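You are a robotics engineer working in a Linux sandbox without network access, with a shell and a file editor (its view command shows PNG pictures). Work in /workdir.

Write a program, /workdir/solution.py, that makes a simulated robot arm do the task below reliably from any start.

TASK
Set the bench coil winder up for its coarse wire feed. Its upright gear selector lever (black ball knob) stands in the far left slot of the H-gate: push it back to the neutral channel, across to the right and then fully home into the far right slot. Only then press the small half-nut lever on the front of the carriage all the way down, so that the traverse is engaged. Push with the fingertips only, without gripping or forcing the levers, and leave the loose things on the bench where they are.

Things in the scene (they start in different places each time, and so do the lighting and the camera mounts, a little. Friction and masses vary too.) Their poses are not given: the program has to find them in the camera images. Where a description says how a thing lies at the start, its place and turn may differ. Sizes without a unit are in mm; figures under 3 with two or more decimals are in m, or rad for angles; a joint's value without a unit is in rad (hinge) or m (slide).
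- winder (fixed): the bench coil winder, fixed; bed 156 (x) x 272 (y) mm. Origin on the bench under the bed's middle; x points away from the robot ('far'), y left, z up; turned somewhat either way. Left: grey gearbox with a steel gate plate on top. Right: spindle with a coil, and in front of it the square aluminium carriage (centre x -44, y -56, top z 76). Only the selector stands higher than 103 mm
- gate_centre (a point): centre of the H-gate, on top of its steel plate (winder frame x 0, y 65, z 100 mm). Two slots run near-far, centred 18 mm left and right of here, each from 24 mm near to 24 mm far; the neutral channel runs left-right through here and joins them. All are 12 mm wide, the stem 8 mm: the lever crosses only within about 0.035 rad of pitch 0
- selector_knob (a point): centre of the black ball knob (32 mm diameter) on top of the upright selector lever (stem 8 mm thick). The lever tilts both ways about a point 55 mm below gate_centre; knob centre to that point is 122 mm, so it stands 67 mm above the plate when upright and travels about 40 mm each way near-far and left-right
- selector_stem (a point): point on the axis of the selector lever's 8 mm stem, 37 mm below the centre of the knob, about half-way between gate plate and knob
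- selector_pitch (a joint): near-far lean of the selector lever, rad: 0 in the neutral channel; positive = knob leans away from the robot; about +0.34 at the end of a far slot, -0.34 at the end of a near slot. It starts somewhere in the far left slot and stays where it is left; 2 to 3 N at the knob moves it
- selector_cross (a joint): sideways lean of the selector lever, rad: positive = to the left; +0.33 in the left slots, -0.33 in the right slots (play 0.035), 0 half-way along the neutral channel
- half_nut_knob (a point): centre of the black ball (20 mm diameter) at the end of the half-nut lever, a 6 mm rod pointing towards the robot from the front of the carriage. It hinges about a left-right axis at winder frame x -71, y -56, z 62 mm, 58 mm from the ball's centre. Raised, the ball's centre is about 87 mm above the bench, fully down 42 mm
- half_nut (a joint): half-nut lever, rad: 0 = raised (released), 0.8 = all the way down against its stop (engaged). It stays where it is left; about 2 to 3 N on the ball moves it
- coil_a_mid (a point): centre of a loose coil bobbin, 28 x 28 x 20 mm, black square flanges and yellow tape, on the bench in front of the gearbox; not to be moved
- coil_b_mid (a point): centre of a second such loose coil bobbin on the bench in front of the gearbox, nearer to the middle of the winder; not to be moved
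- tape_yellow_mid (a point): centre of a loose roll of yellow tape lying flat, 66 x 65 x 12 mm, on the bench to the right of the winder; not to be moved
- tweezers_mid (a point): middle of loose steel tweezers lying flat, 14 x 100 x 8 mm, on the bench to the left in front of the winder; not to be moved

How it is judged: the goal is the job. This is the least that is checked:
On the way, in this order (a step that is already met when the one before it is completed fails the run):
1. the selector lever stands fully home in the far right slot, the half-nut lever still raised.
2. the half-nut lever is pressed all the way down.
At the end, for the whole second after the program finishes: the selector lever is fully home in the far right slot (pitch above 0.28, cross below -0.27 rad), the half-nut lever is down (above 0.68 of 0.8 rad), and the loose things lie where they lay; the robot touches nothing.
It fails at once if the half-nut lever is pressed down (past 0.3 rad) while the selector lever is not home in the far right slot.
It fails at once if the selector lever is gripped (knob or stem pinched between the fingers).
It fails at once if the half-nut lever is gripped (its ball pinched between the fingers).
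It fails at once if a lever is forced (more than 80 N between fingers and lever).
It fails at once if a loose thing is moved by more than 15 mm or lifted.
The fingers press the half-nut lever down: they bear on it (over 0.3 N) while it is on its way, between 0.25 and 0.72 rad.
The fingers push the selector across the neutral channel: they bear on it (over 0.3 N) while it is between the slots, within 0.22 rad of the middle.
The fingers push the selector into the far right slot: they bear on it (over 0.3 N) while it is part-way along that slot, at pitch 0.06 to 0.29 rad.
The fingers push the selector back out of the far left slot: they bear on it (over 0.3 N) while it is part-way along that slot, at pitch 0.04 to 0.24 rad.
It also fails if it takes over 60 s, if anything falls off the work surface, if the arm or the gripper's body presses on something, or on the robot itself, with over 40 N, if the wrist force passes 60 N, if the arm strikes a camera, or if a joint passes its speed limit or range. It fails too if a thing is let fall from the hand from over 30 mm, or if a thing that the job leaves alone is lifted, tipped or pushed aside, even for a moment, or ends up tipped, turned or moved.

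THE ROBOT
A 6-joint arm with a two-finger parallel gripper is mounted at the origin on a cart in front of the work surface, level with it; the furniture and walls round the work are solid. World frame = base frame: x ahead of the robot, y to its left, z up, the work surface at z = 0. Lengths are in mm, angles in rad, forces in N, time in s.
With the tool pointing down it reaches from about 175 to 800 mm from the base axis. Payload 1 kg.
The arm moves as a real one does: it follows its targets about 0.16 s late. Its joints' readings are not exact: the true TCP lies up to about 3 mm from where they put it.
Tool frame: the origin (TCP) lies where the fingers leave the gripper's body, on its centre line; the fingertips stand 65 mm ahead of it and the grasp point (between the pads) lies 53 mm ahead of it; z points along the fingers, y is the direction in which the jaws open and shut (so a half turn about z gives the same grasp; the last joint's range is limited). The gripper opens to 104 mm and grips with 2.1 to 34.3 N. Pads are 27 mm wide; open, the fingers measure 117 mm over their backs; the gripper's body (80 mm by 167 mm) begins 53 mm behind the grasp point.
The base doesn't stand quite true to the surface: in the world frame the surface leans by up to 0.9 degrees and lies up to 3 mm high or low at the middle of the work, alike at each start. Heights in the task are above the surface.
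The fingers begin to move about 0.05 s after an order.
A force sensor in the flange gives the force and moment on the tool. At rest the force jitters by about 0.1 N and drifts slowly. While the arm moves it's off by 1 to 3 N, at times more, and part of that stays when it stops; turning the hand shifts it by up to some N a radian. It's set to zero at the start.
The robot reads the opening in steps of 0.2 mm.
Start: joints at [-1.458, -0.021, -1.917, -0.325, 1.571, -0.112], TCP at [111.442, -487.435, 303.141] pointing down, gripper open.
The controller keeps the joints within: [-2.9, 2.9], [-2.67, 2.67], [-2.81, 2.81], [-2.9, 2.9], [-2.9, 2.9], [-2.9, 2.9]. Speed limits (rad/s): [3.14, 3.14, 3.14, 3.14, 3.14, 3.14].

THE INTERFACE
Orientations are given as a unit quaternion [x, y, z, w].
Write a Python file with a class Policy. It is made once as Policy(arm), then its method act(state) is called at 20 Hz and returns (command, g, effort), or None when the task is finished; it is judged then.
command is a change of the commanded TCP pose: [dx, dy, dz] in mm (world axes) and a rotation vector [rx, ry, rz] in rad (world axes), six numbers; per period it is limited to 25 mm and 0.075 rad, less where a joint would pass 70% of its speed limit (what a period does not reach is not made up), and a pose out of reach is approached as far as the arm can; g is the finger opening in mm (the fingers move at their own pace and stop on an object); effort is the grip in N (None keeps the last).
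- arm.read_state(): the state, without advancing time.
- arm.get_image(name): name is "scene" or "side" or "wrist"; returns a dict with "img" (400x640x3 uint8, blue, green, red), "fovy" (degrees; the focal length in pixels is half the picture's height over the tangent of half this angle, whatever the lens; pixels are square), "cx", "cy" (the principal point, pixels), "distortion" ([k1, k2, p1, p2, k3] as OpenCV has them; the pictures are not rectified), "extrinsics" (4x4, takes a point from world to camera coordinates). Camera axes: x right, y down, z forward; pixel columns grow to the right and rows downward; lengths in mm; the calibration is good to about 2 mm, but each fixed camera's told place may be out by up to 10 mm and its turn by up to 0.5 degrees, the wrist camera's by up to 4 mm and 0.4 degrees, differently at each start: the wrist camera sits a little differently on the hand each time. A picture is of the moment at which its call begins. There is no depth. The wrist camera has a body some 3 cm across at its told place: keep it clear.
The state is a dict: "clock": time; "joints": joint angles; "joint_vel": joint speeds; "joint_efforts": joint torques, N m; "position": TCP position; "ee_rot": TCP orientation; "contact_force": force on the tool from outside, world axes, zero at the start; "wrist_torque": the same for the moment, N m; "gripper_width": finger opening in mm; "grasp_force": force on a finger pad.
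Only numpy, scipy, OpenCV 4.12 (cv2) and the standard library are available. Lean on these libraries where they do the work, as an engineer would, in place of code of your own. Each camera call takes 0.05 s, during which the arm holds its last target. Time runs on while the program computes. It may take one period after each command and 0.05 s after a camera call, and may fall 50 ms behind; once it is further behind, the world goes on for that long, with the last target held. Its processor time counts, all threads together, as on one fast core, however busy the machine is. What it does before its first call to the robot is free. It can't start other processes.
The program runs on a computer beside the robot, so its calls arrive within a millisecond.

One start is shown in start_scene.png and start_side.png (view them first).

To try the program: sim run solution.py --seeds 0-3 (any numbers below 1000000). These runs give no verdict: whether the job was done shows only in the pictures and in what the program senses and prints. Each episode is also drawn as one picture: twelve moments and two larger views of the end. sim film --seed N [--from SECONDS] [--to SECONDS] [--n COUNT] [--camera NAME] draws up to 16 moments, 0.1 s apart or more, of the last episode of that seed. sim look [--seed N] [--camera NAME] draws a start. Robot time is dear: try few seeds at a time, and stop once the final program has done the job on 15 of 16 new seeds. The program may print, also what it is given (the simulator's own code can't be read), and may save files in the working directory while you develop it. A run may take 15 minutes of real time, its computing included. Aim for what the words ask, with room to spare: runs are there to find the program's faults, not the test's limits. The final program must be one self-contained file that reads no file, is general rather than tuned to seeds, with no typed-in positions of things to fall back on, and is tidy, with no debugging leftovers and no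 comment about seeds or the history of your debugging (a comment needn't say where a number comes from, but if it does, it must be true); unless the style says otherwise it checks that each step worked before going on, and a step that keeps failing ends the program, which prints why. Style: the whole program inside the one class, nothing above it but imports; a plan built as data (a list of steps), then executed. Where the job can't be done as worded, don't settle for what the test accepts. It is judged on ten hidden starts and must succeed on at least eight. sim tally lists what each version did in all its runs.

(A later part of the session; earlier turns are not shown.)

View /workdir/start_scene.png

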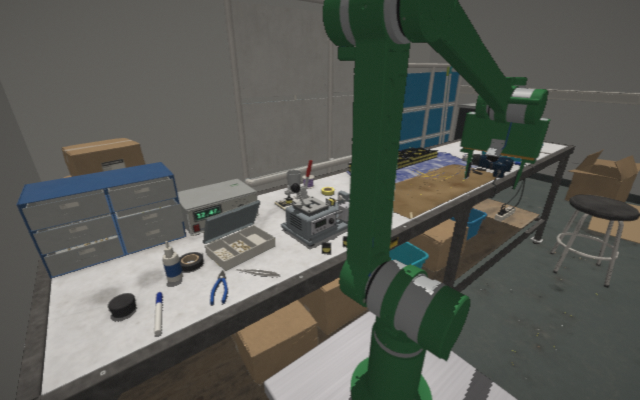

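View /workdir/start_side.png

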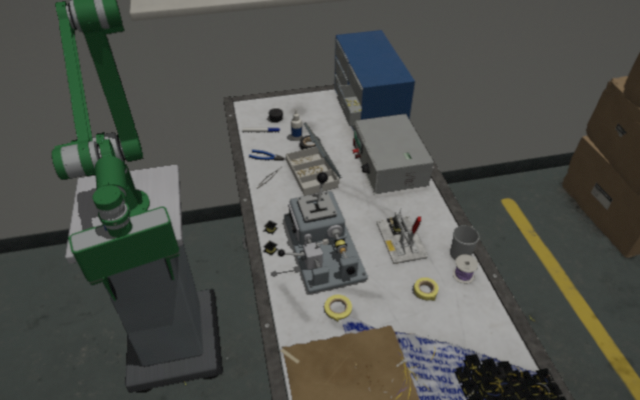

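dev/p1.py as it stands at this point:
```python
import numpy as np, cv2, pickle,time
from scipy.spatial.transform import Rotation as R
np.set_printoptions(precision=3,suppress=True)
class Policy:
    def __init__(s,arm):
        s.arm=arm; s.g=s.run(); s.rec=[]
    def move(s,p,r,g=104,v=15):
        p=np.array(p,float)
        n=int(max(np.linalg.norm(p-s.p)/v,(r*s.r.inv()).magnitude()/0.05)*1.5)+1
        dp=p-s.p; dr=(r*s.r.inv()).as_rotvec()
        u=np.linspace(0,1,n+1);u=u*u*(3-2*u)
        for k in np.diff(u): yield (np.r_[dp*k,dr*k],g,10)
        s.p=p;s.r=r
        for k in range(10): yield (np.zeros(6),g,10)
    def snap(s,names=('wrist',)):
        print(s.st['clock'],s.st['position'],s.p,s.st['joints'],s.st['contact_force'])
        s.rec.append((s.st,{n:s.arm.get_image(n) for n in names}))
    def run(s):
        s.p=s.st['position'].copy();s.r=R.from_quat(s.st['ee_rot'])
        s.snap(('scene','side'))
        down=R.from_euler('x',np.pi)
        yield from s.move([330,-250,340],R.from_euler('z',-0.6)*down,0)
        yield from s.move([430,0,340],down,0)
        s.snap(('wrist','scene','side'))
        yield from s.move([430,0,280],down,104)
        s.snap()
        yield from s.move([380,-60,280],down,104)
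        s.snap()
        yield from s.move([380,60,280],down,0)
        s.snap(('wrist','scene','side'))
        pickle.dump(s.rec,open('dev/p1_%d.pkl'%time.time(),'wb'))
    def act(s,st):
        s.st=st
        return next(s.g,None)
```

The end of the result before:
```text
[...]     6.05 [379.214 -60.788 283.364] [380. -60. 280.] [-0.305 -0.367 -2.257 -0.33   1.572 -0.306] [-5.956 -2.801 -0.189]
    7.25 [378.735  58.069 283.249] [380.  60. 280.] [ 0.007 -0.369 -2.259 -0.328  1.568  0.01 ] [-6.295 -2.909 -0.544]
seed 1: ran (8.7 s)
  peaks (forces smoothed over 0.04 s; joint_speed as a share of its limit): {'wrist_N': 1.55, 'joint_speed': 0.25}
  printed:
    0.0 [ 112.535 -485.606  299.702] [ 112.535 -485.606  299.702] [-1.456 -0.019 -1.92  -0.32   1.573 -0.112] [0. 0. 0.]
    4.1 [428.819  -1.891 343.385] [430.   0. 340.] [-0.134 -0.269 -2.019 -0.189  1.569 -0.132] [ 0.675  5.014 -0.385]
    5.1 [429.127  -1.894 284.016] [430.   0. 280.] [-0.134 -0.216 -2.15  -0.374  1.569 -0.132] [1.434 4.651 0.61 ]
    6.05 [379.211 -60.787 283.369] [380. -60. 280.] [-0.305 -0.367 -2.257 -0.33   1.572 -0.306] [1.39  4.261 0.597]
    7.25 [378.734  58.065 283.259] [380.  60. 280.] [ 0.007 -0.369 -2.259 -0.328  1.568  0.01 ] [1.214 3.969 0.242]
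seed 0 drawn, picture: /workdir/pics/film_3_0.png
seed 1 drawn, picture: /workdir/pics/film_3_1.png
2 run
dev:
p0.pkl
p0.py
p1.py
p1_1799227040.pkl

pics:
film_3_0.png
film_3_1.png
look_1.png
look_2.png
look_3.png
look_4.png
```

```bash
cd /workdir; cat > dev/show.py <<'E'
import pickle,sys,cv2,numpy as np
rec=pickle.load(open(sys.argv[1],'rb'))
ims=[im['img'] for st,d in rec for n,im in d.items() if n in sys.argv[2].split(',')]
while len(ims)%2: ims.append(ims[0]*0)
cv2.imwrite('dev/v.png',np.vstack([np.hstack(ims[i:i+2]) for i in range(0,len(ims),2)]))
E
python3 dev/show.py dev/p1_*.pkl wrist,side
```

View /workdir/dev/v.png

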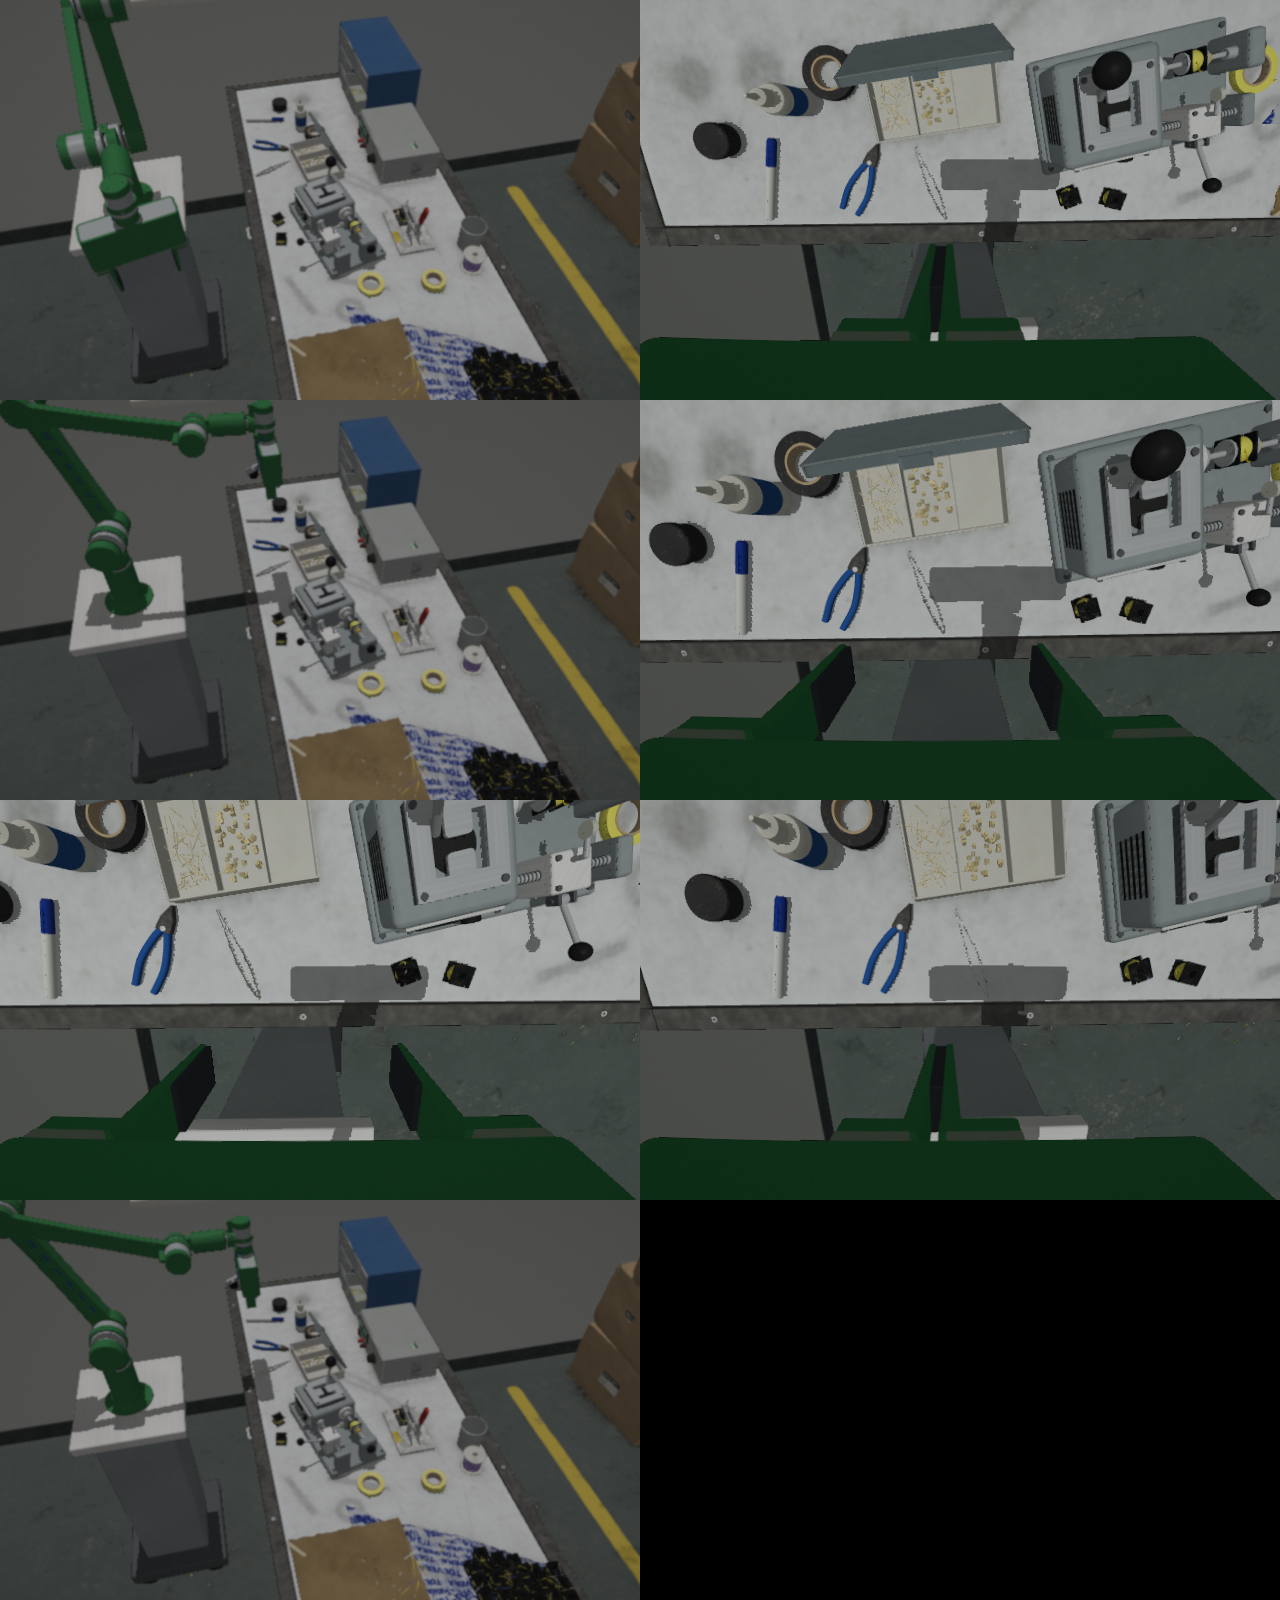

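```bash
cd /workdir; for s in 0 2 3 4 5 6 7 8 9 10 11 12; do sim look --seed $s --camera side; done | awk '{print $2}' > dev/l.txt
python3 - <<'E'
import cv2,numpy as np
ims=[cv2.resize(cv2.imread(l.strip())[120:340,220:460],None,fx=1.7,fy=1.7) for l in open('dev/l.txt')]
cv2.imwrite('dev/v2.png',np.vstack([np.hstack(ims[i:i+4]) for i in range(0,12,4)]))
E
python3 - <<'E'
s=open('dev/p1.py').read()
a=s.index("        yield from s.move([330");b=s.index("    def act")
s=s[:a]+'''        yield from s.move([500,-260,400],down,0)
        s.snap(('wrist','scene','side'))
        yield from s.move([500,-200,330],down,0)
        s.snap()
        yield from s.move([470,-230,270],down,0)
        s.snap(('wrist','scene','side'))
        yield from s.move([420,-300,270],down,0)
        s.snap()
        pickle.dump(s.rec,open('dev/p2_%d.pkl'%s.rec[0][1]['side']['img'].sum(),'wb'))
'''+s[b:]
open('dev/p2.py','w').write(s)
E
sim run dev/p2.py --seeds 2-3; for f in dev/p2_*.pkl; do python3 dev/show.py $f wrist; cp dev/v.png ${f%.pkl}.png; done; ls dev
```

View /workdir/dev/v2.png

View /workdir/dev/v.png

```text
seed 2: ran (7.45 s)
  peaks (forces smoothed over 0.04 s; joint_speed as a share of its limit): {'wrist_N': 1.66, 'joint_speed': 0.2}
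  printed:
    0.0 [ 112.537 -485.606  299.703] [ 112.537 -485.606  299.703] [-1.456 -0.019 -1.92  -0.32   1.573 -0.112] [0. 0. 0.]
    2.9 [ 498.772 -261.947  403.394] [ 500. -260.  400.] [-0.584  0.103 -1.51  -0.052  1.574 -0.581] [-0.431  1.107 -0.106]
    4.05 [ 499.019 -202.082  333.732] [ 500. -200.  330.] [-0.489  0.06  -1.751 -0.251  1.573 -0.486] [-0.05   0.844  0.842]
    5.0 [ 469.484 -230.73   273.977] [ 470. -230.  270.] [-0.564  0.074 -1.911 -0.425  1.571 -0.565] [-0.577  1.245 -1.182]
    6.1 [ 420.408 -299.853  273.336] [ 420. -300.  270.] [-0.73   0.056 -1.931 -0.426  1.578 -0.732] [ 0.334  2.816 -0.152]
seed 3: ran (7.45 s)
  peaks (forces smoothed over 0.04 s; joint_speed as a share of its limit): {'wrist_N': 1.66, 'joint_speed': 0.2}
  printed:
    0.0 [ 112.536 -485.605  299.701] [ 112.536 -485.605  299.701] [-1.456 -0.019 -1.92  -0.32   1.573 -0.112] [0. 0. 0.]
    2.9 [ 498.774 -261.947  403.397] [ 500. -260.  400.] [-0.584  0.103 -1.51  -0.052  1.574 -0.581] [-1.703 -0.402 -0.557]
    4.05 [ 499.018 -202.085  333.733] [ 500. -200.  330.] [-0.489  0.06  -1.751 -0.251  1.573 -0.486] [-1.61   0.048 -0.328]
    5.0 [ 469.487 -230.73   273.979] [ 470. -230.  270.] [-0.564  0.074 -1.911 -0.425  1.571 -0.565] [-1.839 -0.614 -1.212]
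    6.1 [ 420.407 -299.852  273.332] [ 420. -300.  270.] [-0.73   0.056 -1.931 -0.426  1.578 -0.732] [-0.229  0.891 -0.587]
seed 2 drawn, picture: /workdir/pics/film_5_2.png
seed 3 drawn, picture: /workdir/pics/film_5_3.png
2 run
l.txt
p0.pkl
p0.py
p1.py
p1_1799227040.pkl
p2.py
p2_62753707.pkl
p2_62753707.png
p2_62842576.pkl
p2_62842576.png
show.py
v.png
v2.png
```

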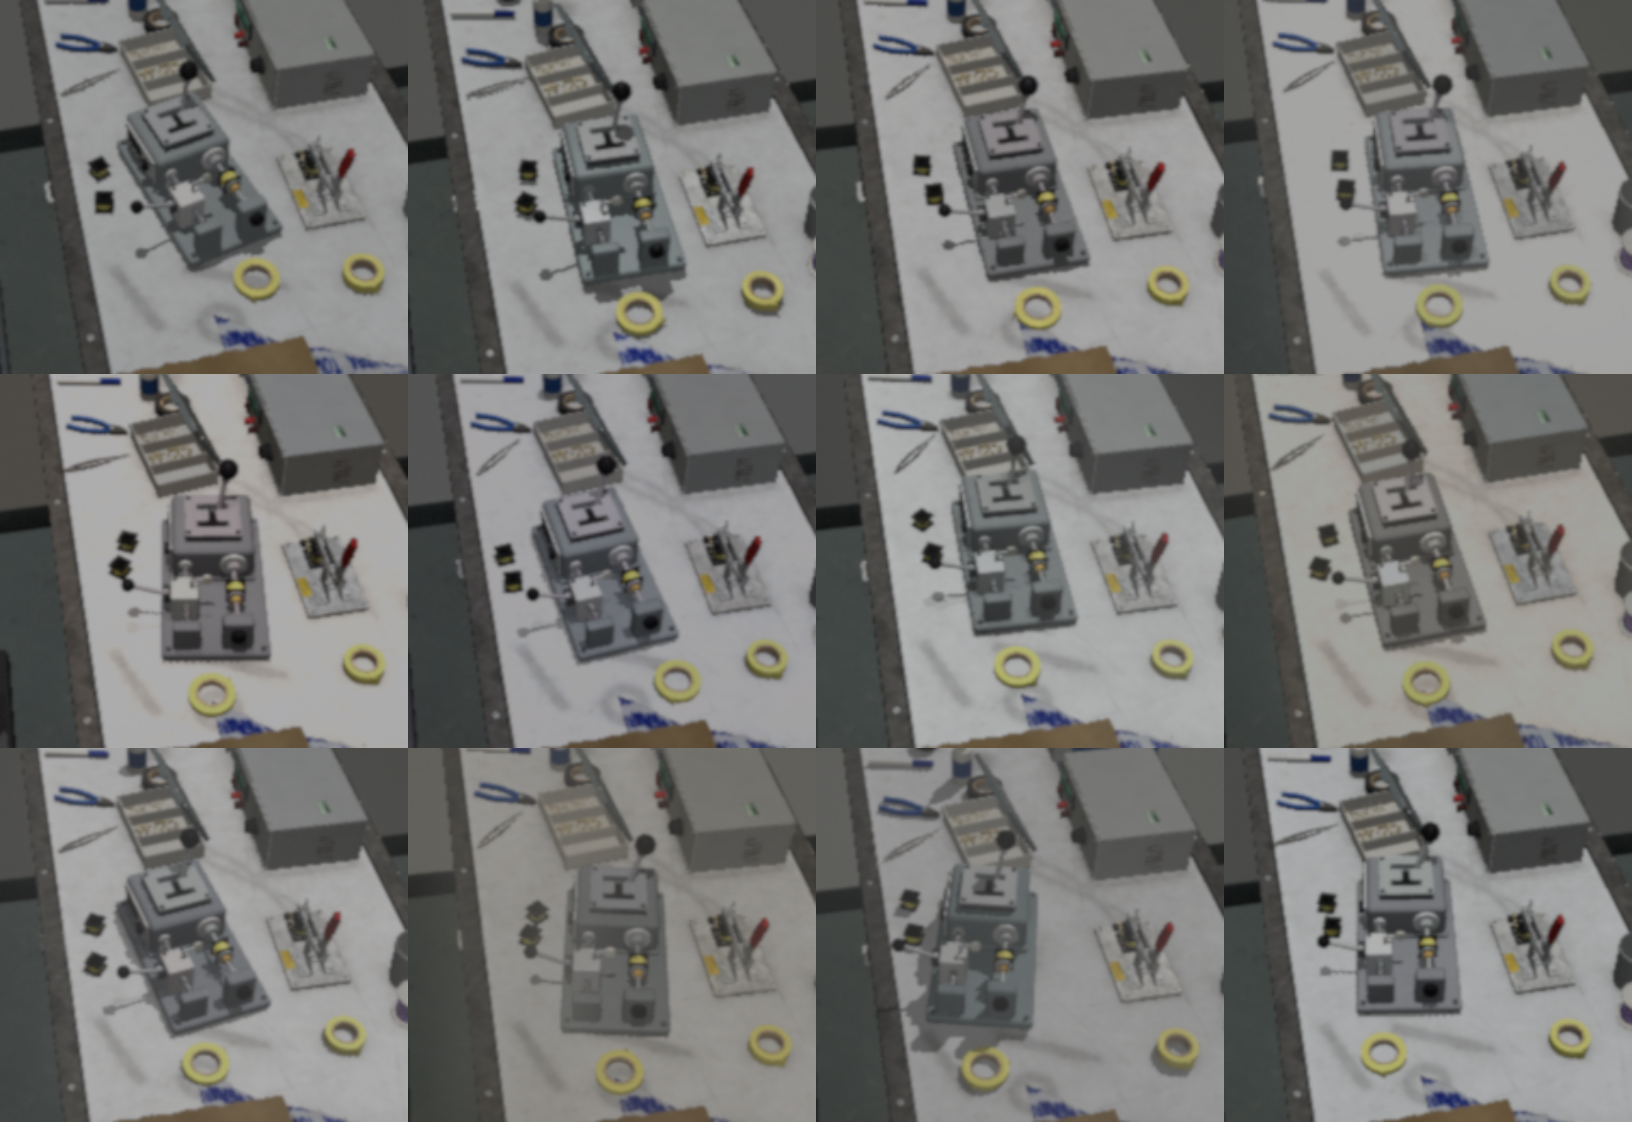

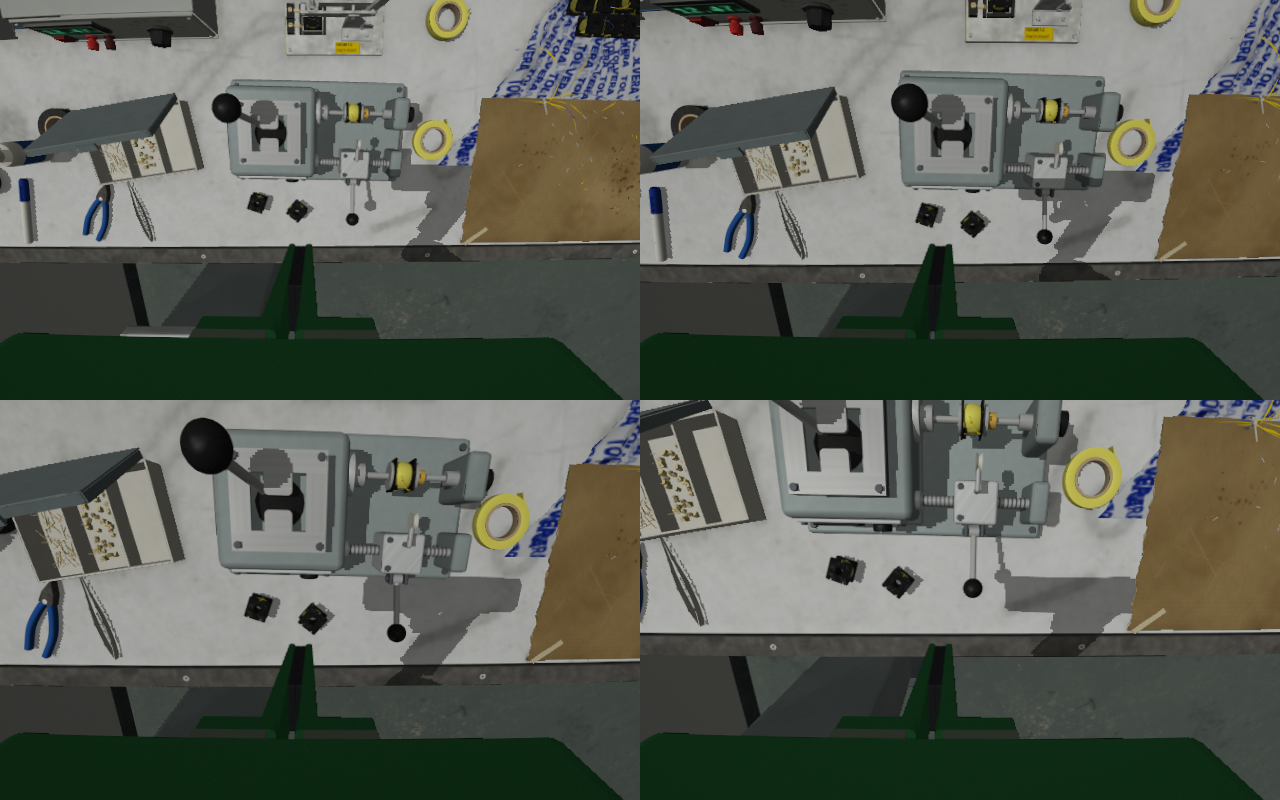

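```bash
cd /workdir; cat > dev/rect.py <<'E'
import pickle,glob,cv2,numpy as np
def proj(im,P):
    E=im['extrinsics'];q=P@E[:3,:3].T+E[:3,3];x=q[...,:2]/q[...,2:];r=(x**2).sum(-1,keepdims=True)
    f=200/np.tan(np.radians(im['fovy']/2))
    return x*(1+im['distortion'][0]*r)*f+[im['cx'],im['cy']]
out=[]
for f in sorted(glob.glob('dev/p2_*.pkl')):
    rec=pickle.load(open(f,'rb'))
    row=[]
    for st,d in rec[1:4]:
        X,Y=np.meshgrid(570-np.arange(600)/4,-150-np.arange(600)/4,indexing='ij')
        uv=proj(d['wrist'],np.dstack([X,Y,X*0+100])).astype('f4')
        row.append(cv2.remap(d['wrist']['img'],uv,None,cv2.INTER_CUBIC))
    out.append(np.hstack(row))
cv2.imwrite('dev/v.png',np.vstack(out))
E
python3 dev/rect.py
```

View /workdir/dev/v.png

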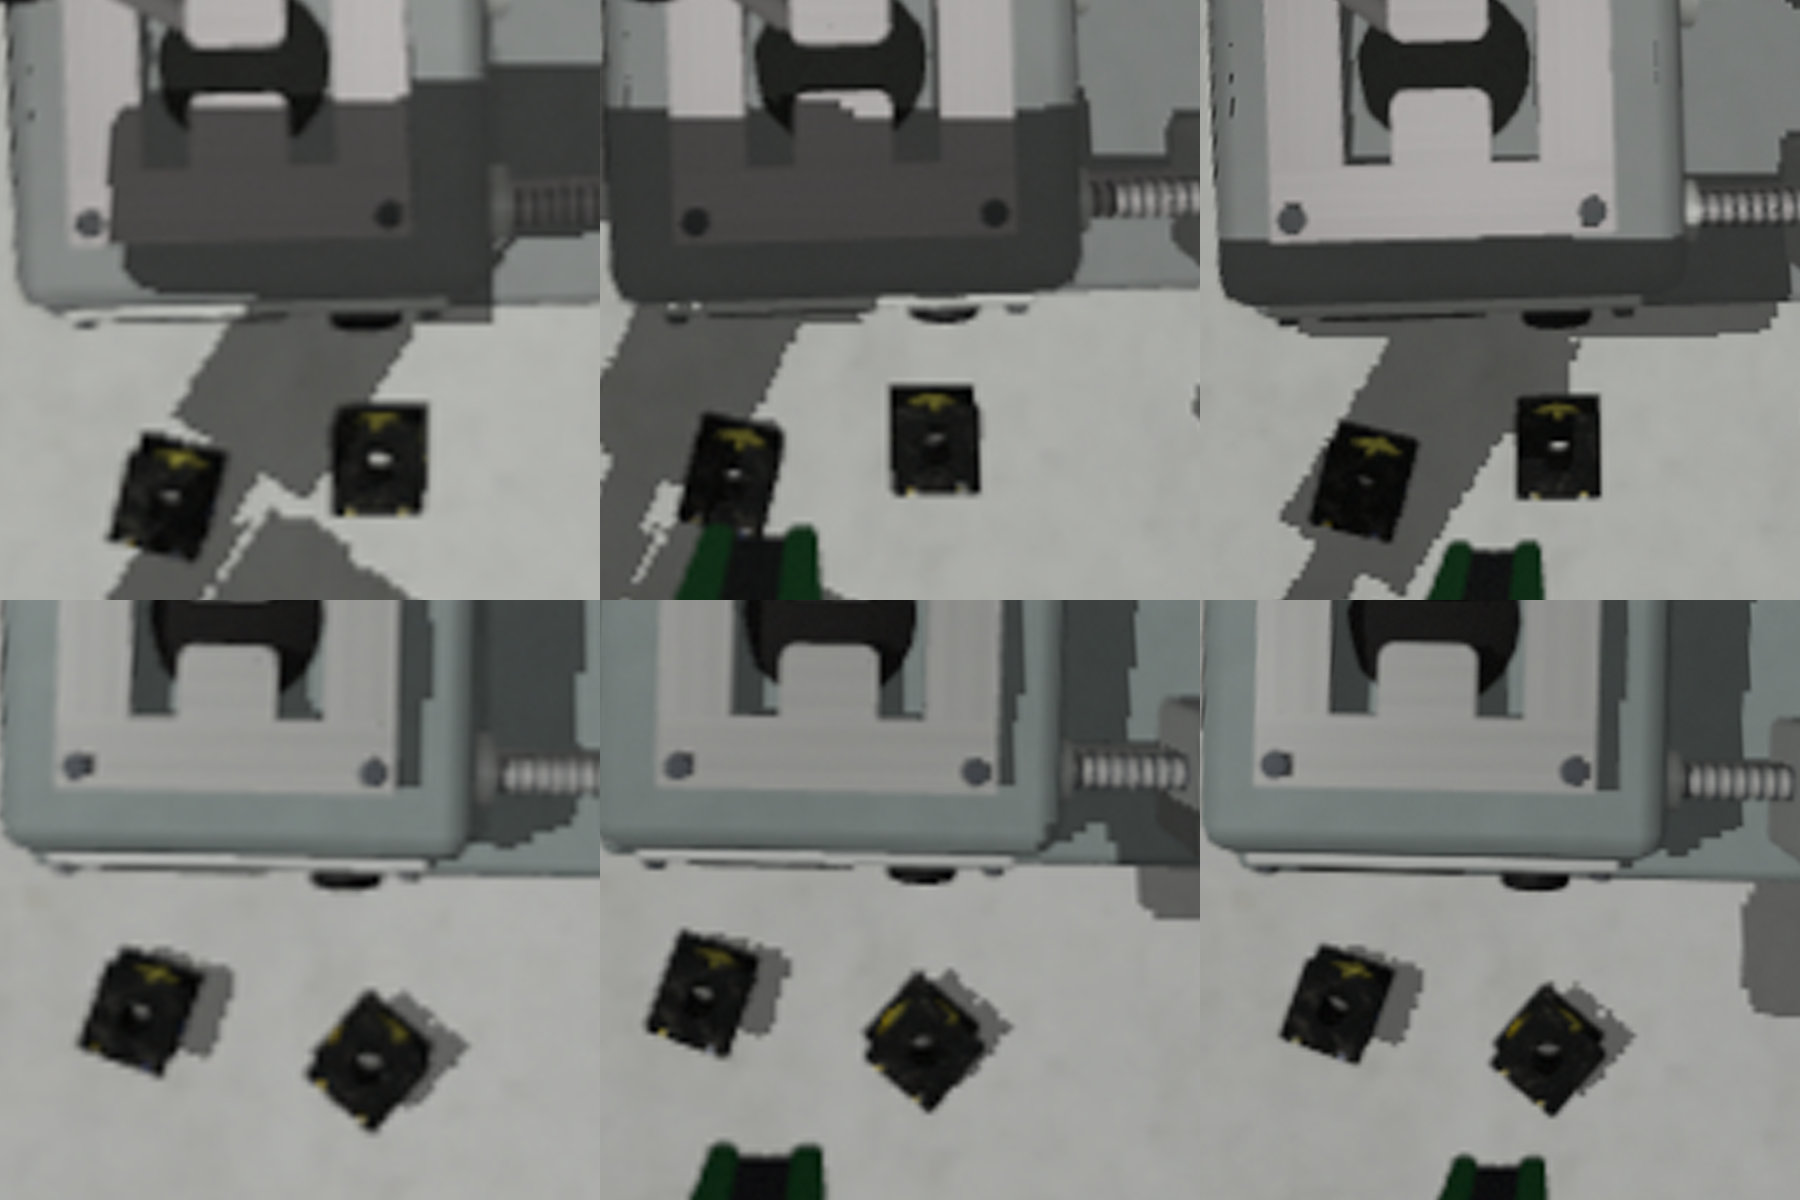

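```bash
cd /workdir; cat > solution.py <<'E'
import cv2
import numpy as np
from scipy.ndimage import map_coordinates
from scipy.optimize import minimize
from scipy.spatial.transform import Rotation


class Policy:
    """Shifts the winder's selector into the far right slot, then presses the half-nut lever.

    The fingers stay shut and point down. The selector is pushed with the flat back of a
    fingertip, the half-nut lever with the ends of the fingers. Both levers are measured
    against the gate plate in wrist camera pictures before and after each push.

    The gate frame has its origin at the centre of the H-gate, x far, y left, z up. The
    selector's state is its lean (far, left): the angles of its stem seen along y and x.
    Lengths are in mm, angles in rad, forces in N, times in s.
    """

    class StepFailed(Exception):
        """A step did not have its effect."""

    # The winder, in the gate frame.
    GATE_HEIGHT = 100.0
    PLATE_HALF = 43.0
    PIVOT = np.array([0.0, 0.0, -55.0])
    SELECTOR_LENGTH = 122.0
    SELECTOR_RADIUS = 16.0
    NUT_HINGE = np.array([-71.0, -121.0, -38.0])
    NUT_LENGTH = 58.0
    NUT_RADIUS = 10.0
    NUT_RAISED_SLOPE = 0.445
    NUT_DOWN = 0.8
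    FAR, LEFT = 0, 1
    FAR_STOP = 0.34
    RIGHT_STOP = -0.35

    # The hand. Its turn is about the vertical, from the gate's x to the tool's x.
    FINGER_LENGTH = 65.0
    FINGER_BACK = 8.0
    TURN_FOR_AXIS = (-np.pi / 2, 0.0)
    TIP_BELOW_KNOB = 11.0
    STAND_OFF = 10.0
    TRAVEL_HEIGHT = 108.0
    GRIP = 5.0

    # Motion and touch.
    PERIOD = 0.05
    TRAVEL_SPEED = 260.0
    TURN_SPEED = 1.35
    LOWER_SPEED = 90.0
    PUSH_SPEED = 30.0
    CREEP_SPEED = 7.0
    CREEP_ZONE = 5.0
    OVERTRAVEL = 10.0
    STOP_FORCE = 7.0
    BUMP_FORCE = 18.0

    # Checks.
    MIN_GATE_SCORE = 0.3
    MIN_BALL_SCORE = 0.3
    NEUTRAL_AIM = 0.01
    NEUTRAL_PLAY = 0.022
    HOME_LEAN = 0.305
    NUT_RAISED_MAX = 0.25
    NUT_DOWN_MIN = 0.72
    ATTEMPTS = 3
    LAST_START = 52.0

    def __init__(self, arm):
        self.arm = arm
        self.state = None
        self.tip = None
        self.hand = None
        self.gate = None
        self.lean = None
        self.nut_angle = 0.0
        self.nut_shift = np.zeros(3)
        self.mount_error = np.zeros(3)
        self.gate_edges = self._gate_outline()
        # Each step: its name, its action, and how many steps to go back if it fails.
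        self.plan = [
            ("find the winder", self._find_winder, 0),
            ("measure the gate and the levers", self._measure_winder, 1),
            ("push the selector back to neutral", self._push_to_neutral, 0),
            ("push the selector across to the right", self._push_across, 1),
            ("push the selector home", self._push_home, 0),
            ("press the half-nut lever down", self._press_half_nut, 0),
        ]
        self.commands = self._execute()

    def act(self, state):
        self.state = state
        command = next(self.commands, None)
        return None if command is None else (command, 0.0, self.GRIP)

    def _execute(self):
        yield from self._wait(0.6)
        self.hand = Rotation.from_quat(self.state["ee_rot"])
        self.tip = self._read_tip()
        failures = [0] * len(self.plan)
        index = 0
        while index < len(self.plan):
            name, action, go_back = self.plan[index]
            if self.state["clock"] > self.LAST_START:
                print(f"Stopped: no time left to {name}.")
                return
            try:
                yield from action()
                index += 1
            except self.StepFailed as reason:
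                print(f"Could not {name}: {reason}.")
                yield from self._rise()
                failures[index] += 1
                if failures[index] == self.ATTEMPTS:
                    print(f"Stopped after {self.ATTEMPTS} attempts to {name}.")
                    return
                index -= go_back
        print("Done: the selector is home and the half-nut lever is down.")

    # ---------------------------------------------------------------- steps

    def _find_winder(self):
        """Look down on the part of the bench that the side camera is aimed at."""
        side = np.linalg.inv(self.arm.get_image("side")["extrinsics"])
        aim = side[:3, 3] + side[:3, 2] * (self.GATE_HEIGHT - side[2, 3]) / side[2, 2]
        for dx, dy in ((0, 0), (60, 80), (60, -80)):
            centre = aim + [dx, dy, 0]
            yield from self._move(centre + [0, 0, 220], self._pointing_down(0.0))
            view = self._take_view()
            gate, score = self._fit_gate(view, self._search_gate(view, centre))
            if score > self.MIN_GATE_SCORE:
                self.gate = gate
                return
        raise self.StepFailed("no H-gate in the pictures")

    def _measure_winder(self):
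        """See the gate with two turns of the hand, which also shows the camera's mount error."""
        self.mount_error = np.zeros(3)
        gates, rows = [], []
        for turn in reversed(self.TURN_FOR_AXIS):
            yield from self._go_to_gate_view(turn)
            gates.append(self._see_gate(self._take_view()))
            rows.append(np.hstack([np.eye(2), -self.hand.as_matrix()[:2, :2]]))
        gates = np.array(gates)
        solution = np.linalg.solve(np.vstack(rows), gates[:, :2].ravel())
        if np.linalg.norm(solution[2:]) > 12.0:
            raise self.StepFailed("the two views of the gate disagree")
        self.gate = np.r_[solution[:2], gates[:, 2:].mean(axis=0)]
        self.mount_error[:2] = solution[2:]
        self._see_selector()

    def _push_to_neutral(self):
        """The channel has no stop: push short of it, look, and push what is left."""
        self._see_selector()
        start = self.lean[self.FAR]
        if abs(start) > self.NEUTRAL_AIM:
            push = yield from self._place_finger(self.FAR, -np.sign(start))
            yield from self._stroke(self._selector_path(self.FAR, 0.0, push, -6.0))
            for _ in range(5):
                yield from self._wait(0.35)
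                self._see_selector()
                left_to_go = self.lean[self.FAR] * np.sign(start)
                if left_to_go < self.NEUTRAL_AIM:
                    break
                reach = push * left_to_go * self.SELECTOR_LENGTH * np.cos(self.lean[self.LEFT])
                yield from self._stroke([self.tip + reach], creep=np.inf)
            yield from self._withdraw(push)
            self._see_selector()
        if abs(self.lean[self.FAR]) > self.NEUTRAL_PLAY:
            raise self.StepFailed(f"it leans {self.lean[self.FAR]:.3f} rad from the channel")

    def _push_across(self):
        yield from self._push_to_stop(self.LEFT, self.RIGHT_STOP)
        if self.lean[self.LEFT] > -self.HOME_LEAN:
            raise self.StepFailed(f"it stopped at a sideways lean of {self.lean[self.LEFT]:.3f} rad")

    def _push_home(self):
        yield from self._push_to_stop(self.FAR, self.FAR_STOP)
        if self.lean[self.FAR] < self.HOME_LEAN or self.lean[self.LEFT] > -self.HOME_LEAN:
            raise self.StepFailed(f"it stopped at a lean of {self.lean.round(3)} rad")

    def _press_half_nut(self):
        hand = self._hand_for(0.0)
        above = self._to_world([*self._nut_centre(0.0)[:2], self.TRAVEL_HEIGHT])
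        yield from self._move(above, hand)
        self._locate_half_nut()
        angles = np.linspace(self.nut_angle, self.NUT_DOWN, 12)
        path = list(self._to_world(self._nut_centre(angles) + [0, 0, self.NUT_RADIUS]))
        ready = path[0] + [0, 0, self.STAND_OFF]
        yield from self._move(ready, hand, self.LOWER_SPEED * 1.5)
        path.append(path[-1] - [0, 0, self.OVERTRAVEL])
        at_stop = yield from self._stroke(path, self.CREEP_ZONE + self.OVERTRAVEL)
        yield from self._move(np.r_[self.tip[:2], ready[2] + 20.0], hand, self.LOWER_SPEED * 1.5)
        self._see_half_nut()
        if not at_stop or self.nut_angle < self.NUT_DOWN_MIN:
            felt = "a stop" if at_stop else "no stop"
            raise self.StepFailed(f"felt {felt}, and it stands at {self.nut_angle:.2f} rad")
        yield from self._rise()

    # ---------------------------------------------------------------- pushing

    def _push_to_stop(self, axis, stop):
        """Push the selector along one axis until its stop is felt, then see where it stands."""
        push = yield from self._place_finger(axis, np.sign(stop))
        path = self._selector_path(axis, stop, push, self.OVERTRAVEL)
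        yield from self._stroke(path, self.CREEP_ZONE + self.OVERTRAVEL)
        yield from self._withdraw(push)
        yield from self._go_to_gate_view(self.TURN_FOR_AXIS[self.FAR])
        self._see_selector()

    def _place_finger(self, axis, sign):
        """Lower the fingertips behind the knob; return the world direction of the push."""
        push = self._gate_turn(self.gate).apply(sign * np.eye(3)[axis])
        hand = self._hand_for(self.TURN_FOR_AXIS[axis])
        ready = self._tip_on_knob(self.lean, push) - self.STAND_OFF * push
        yield from self._move(np.r_[ready[:2], self.gate[2] + self.TRAVEL_HEIGHT], hand)
        yield from self._move(ready, hand, self.LOWER_SPEED, self.STOP_FORCE)
        return push

    def _tip_on_knob(self, lean, push):
        knob = self._to_world(self._knob_centre(lean))
        return knob - (self.SELECTOR_RADIUS + self.FINGER_BACK) * push - [0, 0, self.TIP_BELOW_KNOB]

    def _selector_path(self, axis, goal, push, beyond):
        """Fingertip points along the knob's arc to a lean, ending `beyond` past it (or short)."""
        leans = np.tile(self.lean, (12, 1))
        leans[:, axis] = np.linspace(self.lean[axis], goal, len(leans))
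        points = self._tip_on_knob(leans, push)
        end = points[-1] + beyond * push
        return [*points[(end - points) @ push > 0], end]

    def _stroke(self, path, creep=0.0):
        """Follow a path, slowly over its last `creep` mm; return whether a stop was felt."""
        points = np.array([self.tip, *path])
        along = np.r_[0.0, np.cumsum(np.linalg.norm(np.diff(points, axis=0), axis=1))]
        rest_force = self.state["contact_force"].copy()
        done = 0.0
        while done < along[-1]:
            if np.linalg.norm(self.state["contact_force"] - rest_force) > self.STOP_FORCE:
                yield self._command(self._read_tip(), self.hand)
                return True
            speed = self.CREEP_SPEED if along[-1] - done < creep else self.PUSH_SPEED
            done += speed * self.PERIOD
            tip = np.array([np.interp(done, along, column) for column in points.T])
            yield self._command(tip, self.hand)
        return False

    def _withdraw(self, push):
        yield from self._move(self.tip - self.STAND_OFF * push, self.hand, self.LOWER_SPEED,
                              np.inf, settle=0.1)
        yield from self._rise()

    # ---------------------------------------------------------------- motion

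    def _read_tip(self):
        hand = Rotation.from_quat(self.state["ee_rot"])
        return self.state["position"] + hand.apply([0, 0, self.FINGER_LENGTH])

    def _command(self, tip, hand):
        """The change of the TCP's pose that takes the fingertips' target to a new one."""
        finger = [0, 0, self.FINGER_LENGTH]
        shift = (tip - hand.apply(finger)) - (self.tip - self.hand.apply(finger))
        turn = (hand * self.hand.inv()).as_rotvec()
        self.tip, self.hand = tip, hand
        return np.r_[shift, turn]

    def _wait(self, seconds):
        for _ in range(round(seconds / self.PERIOD)):
            yield np.zeros(6)

    def _move(self, tip, hand, speed=TRAVEL_SPEED, max_force=BUMP_FORCE, settle=0.3):
        """A smooth straight move that expects to touch nothing; `speed` is its peak speed."""
        start_tip, start_hand = self.tip, self.hand
        turn = (hand * start_hand.inv()).as_rotvec()
        seconds = 1.5 * max(np.linalg.norm(tip - start_tip) / speed,
                            np.linalg.norm(turn) / self.TURN_SPEED, 0.2)
        rest_force = self.state["contact_force"].copy()
        for u in np.linspace(0, 1, int(seconds / self.PERIOD) + 2)[1:]:
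            if np.linalg.norm(self.state["contact_force"] - rest_force) > max_force:
                yield self._command(self._read_tip(), self.hand)
                raise self.StepFailed("the hand met something on its way")
            share = u * u * (3 - 2 * u)
            yield self._command(start_tip + share * (tip - start_tip),
                                Rotation.from_rotvec(share * turn) * start_hand)
        yield from self._wait(settle)

    def _rise(self):
        """Go straight up until the fingertips clear everything on the winder."""
        height = self.TRAVEL_HEIGHT + (self.GATE_HEIGHT if self.gate is None else self.gate[2])
        if self.tip[2] < height - 1.0:
            yield from self._move(np.r_[self.tip[:2], height], self.hand, max_force=np.inf, settle=0.15)

    def _go_to_gate_view(self, turn):
        hand = self._hand_for(turn)
        yield from self._move(self._to_world([0, 0, self.TRAVEL_HEIGHT]) - hand.apply([40, 0, 0]), hand)

    @staticmethod
    def _pointing_down(yaw):
        return Rotation.from_euler("xz", [np.pi, yaw])

    def _hand_for(self, turn):
        return self._pointing_down(self.gate[3] + turn)

    # ---------------------------------------------------------------- winder geometry

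    @staticmethod
    def _gate_turn(gate):
        return Rotation.from_euler("z", gate[3])

    def _to_world(self, points, gate=None):
        """Gate frame to world; a gate's pose is (x, y, z, yaw)."""
        gate = self.gate if gate is None else gate
        return self._gate_turn(gate).apply(points) + gate[:3]

    def _knob_centre(self, lean):
        slope = np.tan(lean)
        stem = np.concatenate([slope, np.ones_like(slope[..., :1])], axis=-1)
        return self.PIVOT + self.SELECTOR_LENGTH * stem / np.linalg.norm(stem, axis=-1, keepdims=True)

    def _nut_centre(self, angle):
        slope = self.NUT_RAISED_SLOPE - np.asarray(angle)
        rod = np.stack([-np.cos(slope), np.zeros_like(slope), np.sin(slope)], axis=-1)
        return self.NUT_HINGE + self.nut_shift + self.NUT_LENGTH * rod

    def _gate_outline(self):
        """Points on the plate's edges, and at each the direction that leads onto the plate."""
        half = self.PLATE_HALF
        quarter = [
            ((1, 24), (23, 24), (0, 1)),
            ((24, 13), (24, 23), (1, 0)),
            ((10, 12), (23, 12), (0, -1)),
            ((6, 0.5), (6, 8), (1, 0)),
            ((2, half), (half - 2, half), (0, -1)),
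            ((half, 2), (half, half - 2), (-1, 0)),
        ]
        points, normals = [], []
        for mirror in np.array([(1, 1), (1, -1), (-1, 1), (-1, -1)]):
            for start, end, normal in quarter:
                for point in np.linspace(start, end, 12):
                    points.append([*(point * mirror), 0.0])
                    normals.append([*(normal * mirror), 0.0])
        return np.array(points), np.array(normals)

    # ---------------------------------------------------------------- vision

    def _take_view(self):
        """A wrist picture, free of distortion, with its calibration and its edge field."""
        shot = self.arm.get_image("wrist")
        focal = shot["img"].shape[0] / 2 / np.tan(np.radians(shot["fovy"]) / 2)
        lens = np.array([[focal, 0, shot["cx"]], [0, focal, shot["cy"]], [0, 0, 1]])
        grey = cv2.cvtColor(shot["img"], cv2.COLOR_BGR2GRAY).astype(np.float32)
        grey = cv2.undistort(grey, lens, np.asarray(shot["distortion"], float))
        grey = np.sqrt(np.maximum(grey, 0) / np.percentile(grey, 90))
        rotation = shot["extrinsics"][:3, :3]
        eye = -rotation.T @ shot["extrinsics"][:3, 3] + self.hand.apply(self.mount_error)
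        return {"grey": grey, "edges": self._edge_field(grey), "eye": eye, "matrix": lens @ rotation}

    @staticmethod
    def _edge_field(grey):
        """Brightness gradient, compressed so that faint and strong edges count much alike."""
        smooth = cv2.GaussianBlur(grey, (0, 0), 0.8)
        gradient = np.dstack([cv2.Sobel(smooth, cv2.CV_32F, 1, 0), cv2.Sobel(smooth, cv2.CV_32F, 0, 1)]) / 8
        return gradient / (np.linalg.norm(gradient, axis=2, keepdims=True) + 0.03)

    @staticmethod
    def _project(view, points):
        image = (points - view["eye"]) @ view["matrix"].T
        return image[..., :2] / image[..., 2:]

    def _edge_score(self, view, points, normals):
        """How well the picture brightens along the normals at the points of an outline (-1 to 1)."""
        pixels = self._project(view, points)
        across = self._project(view, points + normals) - pixels
        across /= np.linalg.norm(across, axis=-1, keepdims=True)
        where = [pixels[..., 1], pixels[..., 0]]
        return sum(map_coordinates(view["edges"][..., k], where, order=1) * across[..., k]
                   for k in range(2)).mean(axis=-1)

    def _ball_score(self, view, centres, radius):
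        """The edge score of the outlines of dark balls at these world points."""
        sight = centres - view["eye"]
        distance = np.linalg.norm(sight, axis=-1, keepdims=True)
        sight = sight / distance
        first = np.cross(sight, [1.0, 0.0, 0.0])
        first /= np.linalg.norm(first, axis=-1, keepdims=True)
        angles = np.linspace(0, 2 * np.pi, 48, endpoint=False)[:, None]
        outward = np.cos(angles) * first[..., None, :] + np.sin(angles) * np.cross(sight, first)[..., None, :]
        rim = radius / np.sqrt(1 - (radius / distance) ** 2)
        return self._edge_score(view, centres[..., None, :] + rim[..., None] * outward, outward)

    @staticmethod
    def _refine(score, start, steps):
        """Climb from `start` to the nearest peak of `score`; return the peak and its score."""
        size = len(steps)
        best = minimize(lambda u: -score(start + u * steps), np.zeros(size), method="Nelder-Mead",
                        options={"initial_simplex": np.vstack([np.zeros(size), np.eye(size)]),
                                 "xatol": 0.05, "fatol": 1e-3})
        return start + best.x * steps, -best.fun

    def _search_gate(self, view, centre, reach=220.0, yaws=np.arange(-0.7, 0.71, 0.05), cell=1.5):
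        """The gate's rough pose: match its outline in a top view of the plane through `centre`."""
        offsets = np.arange(-reach, reach, cell)
        plane = centre + np.stack(np.broadcast_arrays(offsets[None], offsets[:, None], 0.0), axis=-1)
        top = cv2.remap(view["grey"], self._project(view, plane).astype(np.float32), None,
                        cv2.INTER_LINEAR, borderMode=cv2.BORDER_REPLICATE)
        edges = self._edge_field(top)
        half = int(self.PLATE_HALF * np.sqrt(2) / cell) + 1
        matches = []
        for yaw in yaws:
            points, normals = (Rotation.from_euler("z", yaw).apply(part)[:, :2] for part in self.gate_edges)
            columns, rows = (np.rint(points / cell).astype(int) + half).T
            template = np.zeros((2 * half + 1, 2 * half + 1, 2), np.float32)
            np.add.at(template, (rows, columns), normals)
            _, peak, _, (column, row) = cv2.minMaxLoc(cv2.matchTemplate(edges, template, cv2.TM_CCORR))
            matches.append((peak, np.r_[plane[row + half, column + half], yaw]))
        return max(matches, key=lambda match: match[0])[1]

    def _fit_gate(self, view, rough):
        points, normals = self.gate_edges

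        def score(gate):
            return self._edge_score(view, self._to_world(points, gate), self._gate_turn(gate).apply(normals))

        return self._refine(score, rough, np.array([1.0, 1.0, 3.0, 0.02]))

    def _see_gate(self, view):
        """The gate's pose as it appears in this view, sought near where it is known to be."""
        rough = self._search_gate(view, self.gate[:3], 80.0, self.gate[3] + np.array([-0.02, 0, 0.02]), 1.0)
        gate, score = self._fit_gate(view, rough)
        if score < self.MIN_GATE_SCORE:
            raise self.StepFailed("the gate cannot be made out")
        return gate

    def _see_selector(self):
        """Measure the selector's lean against the gate in one picture, so camera errors cancel."""
        view = self._take_view()
        gate = self._see_gate(view)

        def score(lean):
            return self._ball_score(view, self._to_world(self._knob_centre(lean), gate), self.SELECTOR_RADIUS)

        grid = np.mgrid[-0.4:0.4:0.0125, -0.4:0.4:0.0125].reshape(2, -1).T
        grid = grid[(np.abs(grid[:, self.FAR]) < 0.1) | (np.abs(grid[:, self.LEFT]) > 0.24)]
        lean, best = self._refine(score, grid[np.argmax(score(grid))], np.full(2, 0.006))
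        if best < self.MIN_BALL_SCORE:
            raise self.StepFailed("the selector's knob cannot be made out")
        self.lean = lean

    def _locate_half_nut(self):
        """Correct the half-nut lever's place by where its ball appears at its known angle."""
        view = self._take_view()
        centre = self._nut_centre(self.nut_angle)

        def score(shift):
            return self._ball_score(view, self._to_world(centre + shift @ np.eye(2, 3)), self.NUT_RADIUS)

        grid = np.mgrid[-10:10:1.0, -10:10:1.0].reshape(2, -1).T
        shift, best = self._refine(score, grid[np.argmax(score(grid))], np.full(2, 0.5))
        if best < self.MIN_BALL_SCORE:
            raise self.StepFailed("the half-nut lever's ball cannot be made out")
        self.nut_shift[:2] += shift

    def _see_half_nut(self):
        """Measure the half-nut lever's angle."""
        view = self._take_view()

        def score(pose):
            centre = self._nut_centre(pose[..., 0]) + pose[..., 1:] * [0, 1, 0]
            return self._ball_score(view, self._to_world(centre), self.NUT_RADIUS)

        grid = np.mgrid[-0.05:0.9:0.02, -3:3.1:1.0].reshape(2, -1).T
        pose, best = self._refine(score, grid[np.argmax(score(grid))], np.array([0.01, 0.5]))
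        if best < self.MIN_BALL_SCORE:
            raise self.StepFailed("the half-nut lever's ball cannot be made out")
        self.nut_angle = pose[0]
E
cat > dev/off.py <<'E'
import sys,glob,pickle,time,numpy as np,cv2
sys.path.insert(0,'.')
from solution import Policy
from scipy.spatial.transform import Rotation as R
np.set_printoptions(precision=3,suppress=True)
class A:
    def get_image(s,n): return s.im
class P(Policy):
    def _refine(s,*a):
        r=Policy._refine(*a);print('    fit',r[0],round(r[1],3));return r
for f in sorted(glob.glob('dev/p2_*.pkl')):
    a=A();p=P(a);print(f)
    for i,(st,d) in enumerate(pickle.load(open(f,'rb'))[1:4]):
        a.im=d['wrist'];p.hand=R.from_quat(st['ee_rot'])
        print(p.hand.inv().apply(np.linalg.inv(a.im['extrinsics'])[:3,3]-st['position']))
        t=time.time();v=p._take_view()
        if i==0: p.gate,_=p._fit_gate(v,p._search_gate(v,np.array([487,-231,100.])))
        t1=time.time();p._see_selector();t2=time.time();p.nut_shift*=0;p._locate_half_nut();print('t',t1-t,t2-t1,time.time()-t2)
E
python3 dev/off.py
```

```text
dev/p2_62753707.pkl
[ 77.761  10.787 -83.029]
    fit [ 552.643 -208.882  100.667    0.031] 0.543
    fit [ 552.646 -208.867  100.56     0.032] 0.543
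    fit [0.304 0.322] 0.826
    fit [-1.941 -0.312] 0.856
t 0.16181063652038574 0.05233001708984375 0.019784212112426758
[ 77.762  10.779 -83.035]
    fit [ 553.278 -210.23   101.108    0.03 ] 0.544
    fit [0.303 0.321] 0.827
    fit [-1.06  -0.142] 0.852
t 0.010449647903442383 0.05458211898803711 0.018813610076904297
[ 77.761  10.782 -83.037]
    fit [ 553.759 -210.118  103.741    0.023] 0.67
    fit [0.302 0.325] 0.832
    fit [-1.114 -0.406] 0.858
t 0.008984565734863281 0.04938244819641113 0.018273115158081055
dev/p2_62842576.pkl
[ 77.763  10.787 -83.031]
    fit [ 564.817 -206.724  100.147   -0.025] 0.564
    fit [ 564.822 -206.703  100.016   -0.025] 0.564
    fit [0.249 0.319] 0.852
    fit [-1.053 -0.699] 0.86
t 0.14870977401733398 0.03771471977233887 0.011110305786132812
[ 77.761  10.786 -83.037]
    fit [ 565.242 -207.796  101.733   -0.031] 0.555
    fit [0.246 0.325] 0.856
    fit [-0.808 -0.127] 0.867
t 0.006231784820556641 0.03218340873718262 0.01155233383178711
[ 77.763  10.783 -83.038]
    fit [ 565.261 -207.116  101.667   -0.027] 0.591
    fit [0.252 0.324] 0.851
    fit [-0.85  -0.145] 0.866
t 0.006447315216064453 0.034430742263793945 0.011884212493896484
```

```bash
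cd /workdir; cat > dev/tail.py <<'E'


import pickle
Base = Policy
np.set_printoptions(precision=3,suppress=True)
class Policy(Base):
    def __init__(s,arm):
        super().__init__(arm); s.log=[]; s.views=[]
        s.id=int(arm.get_image('side')['img'].sum()); print('id',s.id)
    def act(s,st):
        r=super().act(st)
        s.log.append((st['clock'],*s._read_tip(),*(s.tip if s.tip is not None else s._read_tip()),*st['contact_force'],st['gripper_width'],st['grasp_force']))
        if r is None:
            s.final={n:s.arm.get_image(n) for n in('side','scene','wrist')}
            pickle.dump((np.array(s.log),s.views,s.gate,s.final),open('dev/r_%d.pkl'%s.id,'wb'))
            print('gate',s.gate,'mount',s.mount_error,'nut',s.nut_shift)
        return r
    def _take_view(s):
        v=super()._take_view(); s.views.append({k:v[k] for k in('eye','matrix')}|{'grey':(v['grey']*180).clip(0,255).astype('u1'),'t':s.state['clock'],'fits':[]}); return v
    def _refine(s,*a):
        r=Base._refine(*a); s.views[-1]['fits'].append(r); print('  %.2f fit'%s.state['clock'],r[0],round(r[1],2)); return r
    def _stroke(s,path,creep=0.):
        t=s.state['clock'];r=yield from super()._stroke(path,creep)
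        print('  %.2f-%.2f stroke'%(t,s.state['clock']),r,'tip',s._gate_turn(s.gate).inv().apply(s._read_tip()-s.gate[:3]));return r
E
sed -i '/NUT_RAISED_MAX/d' solution.py
cat > dev/go.sh <<'E'
cd /workdir; cat solution.py dev/tail.py > dev/dbg.py; sim run dev/dbg.py --seeds $1
E
cat > dev/plot.py <<'E'
import pickle,sys,numpy as np,cv2
from scipy.spatial.transform import Rotation as R
L,views,gate,final=pickle.load(open('dev/r_%s.pkl'%sys.argv[1],'rb'))
W=1700;img=np.full((900,W,3),255,'u1');Ri=R.from_euler('z',-gate[3])
def pl(Y,y0,sc,ticks):
    for t in ticks:
        cv2.line(img,(0,int(y0-t*sc)),(W,int(y0-t*sc)),(220,220,220));cv2.putText(img,str(t),(0,int(y0-t*sc)),0,.4,(0,0,0))
    for k,c in enumerate([(0,0,255),(0,160,0),(255,0,0)]):
        cv2.polylines(img,[np.c_[L[:,0]/L[-1,0]*W,y0-Y[:,k]*sc].astype('i4')],False,c)
for t in range(int(L[-1,0])+1):
    x=int(t/L[-1,0]*W);cv2.line(img,(x,0),(x,900),(235,235,235));cv2.putText(img,str(t),(x,895),0,.4,(0,0,0))
pl(Ri.apply(L[:,1:4]-gate[:3]).clip(-140,130),140,1,[-100,0,100])
pl(Ri.apply(L[:,1:4]-L[:,4:7]).clip(-6,6),380,15,[-4,-2,0,2,4])
pl(Ri.apply(L[:,7:10]),700,10,range(-15,20,5))
cv2.imwrite('dev/v.png',img)
ims=[v['grey'] for v in views]
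while len(ims)%3: ims.append(ims[0]*0)
cv2.imwrite('dev/v2.png',np.vstack([np.hstack(ims[i:i+3]) for i in range(0,len(ims),3)]))
E
bash dev/go.sh 0
```

```text
seed 0: ran (41.18 s, 0.13 s of it while the program computed)
  peaks (forces smoothed over 0.04 s; joint_speed as a share of its limit): {'wrist_N': 8.48, 'joint_speed': 0.52}
  printed:
    id 61945847
      3.70 fit [ 522.393 -191.991  101.093    0.242] 0.59
      4.88 fit [ 523.482 -193.811  103.073    0.239] 0.58
      6.98 fit [ 525.455 -190.105  101.883    0.238] 0.48
      6.98 fit [ 526.366 -192.929  101.853    0.239] 0.49
      6.98 fit [0.331 0.328] 0.85
      6.98 fit [ 526.317 -192.988  102.017    0.24 ] 0.49
      6.98 fit [0.331 0.327] 0.85
      9.28-10.73 stroke False tip [31.573 36.459 52.844]
      11.08 fit [ 525.761 -193.526  101.895    0.238] 0.49
      11.08 fit [0.039 0.332] 0.8
      11.08-11.78 stroke False tip [24.787 37.054 52.919]
      12.13 fit [ 526.015 -193.547  103.086    0.239] 0.49
      12.13 fit [0.001 0.328] 0.8
      13.13 fit [ 526.172 -193.528  102.82     0.235] 0.47
      13.13 fit [0.003 0.324] 0.87
      16.53-20.78 stroke True tip [ -0.069 -21.864  51.511]
      23.78 fit [ 526.388 -192.816  102.176    0.239] 0.47
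      23.78 fit [ 0.007 -0.377] 0.81
      26.03-29.08 stroke True tip [ 16.824 -44.797  44.463]
      30.88 fit [ 526.435 -193.029  102.202    0.238] 0.5
      30.88 fit [ 0.361 -0.376] 0.82
      32.98 fit [-1.601  0.408] 0.83
      34.48-37.83 stroke True tip [-126.973 -122.281  -49.998]
      39.03 fit [0.815 0.292] 0.77
    Done: the selector is home and the half-nut lever is down.
    gate [ 526.322 -192.944  102.478    0.239] mount [ 2.964 -0.163  0.   ] nut [-1.601  0.408  0.   ]
seed 0 drawn, picture: /workdir/pics/film_6_0.png
1 run
```

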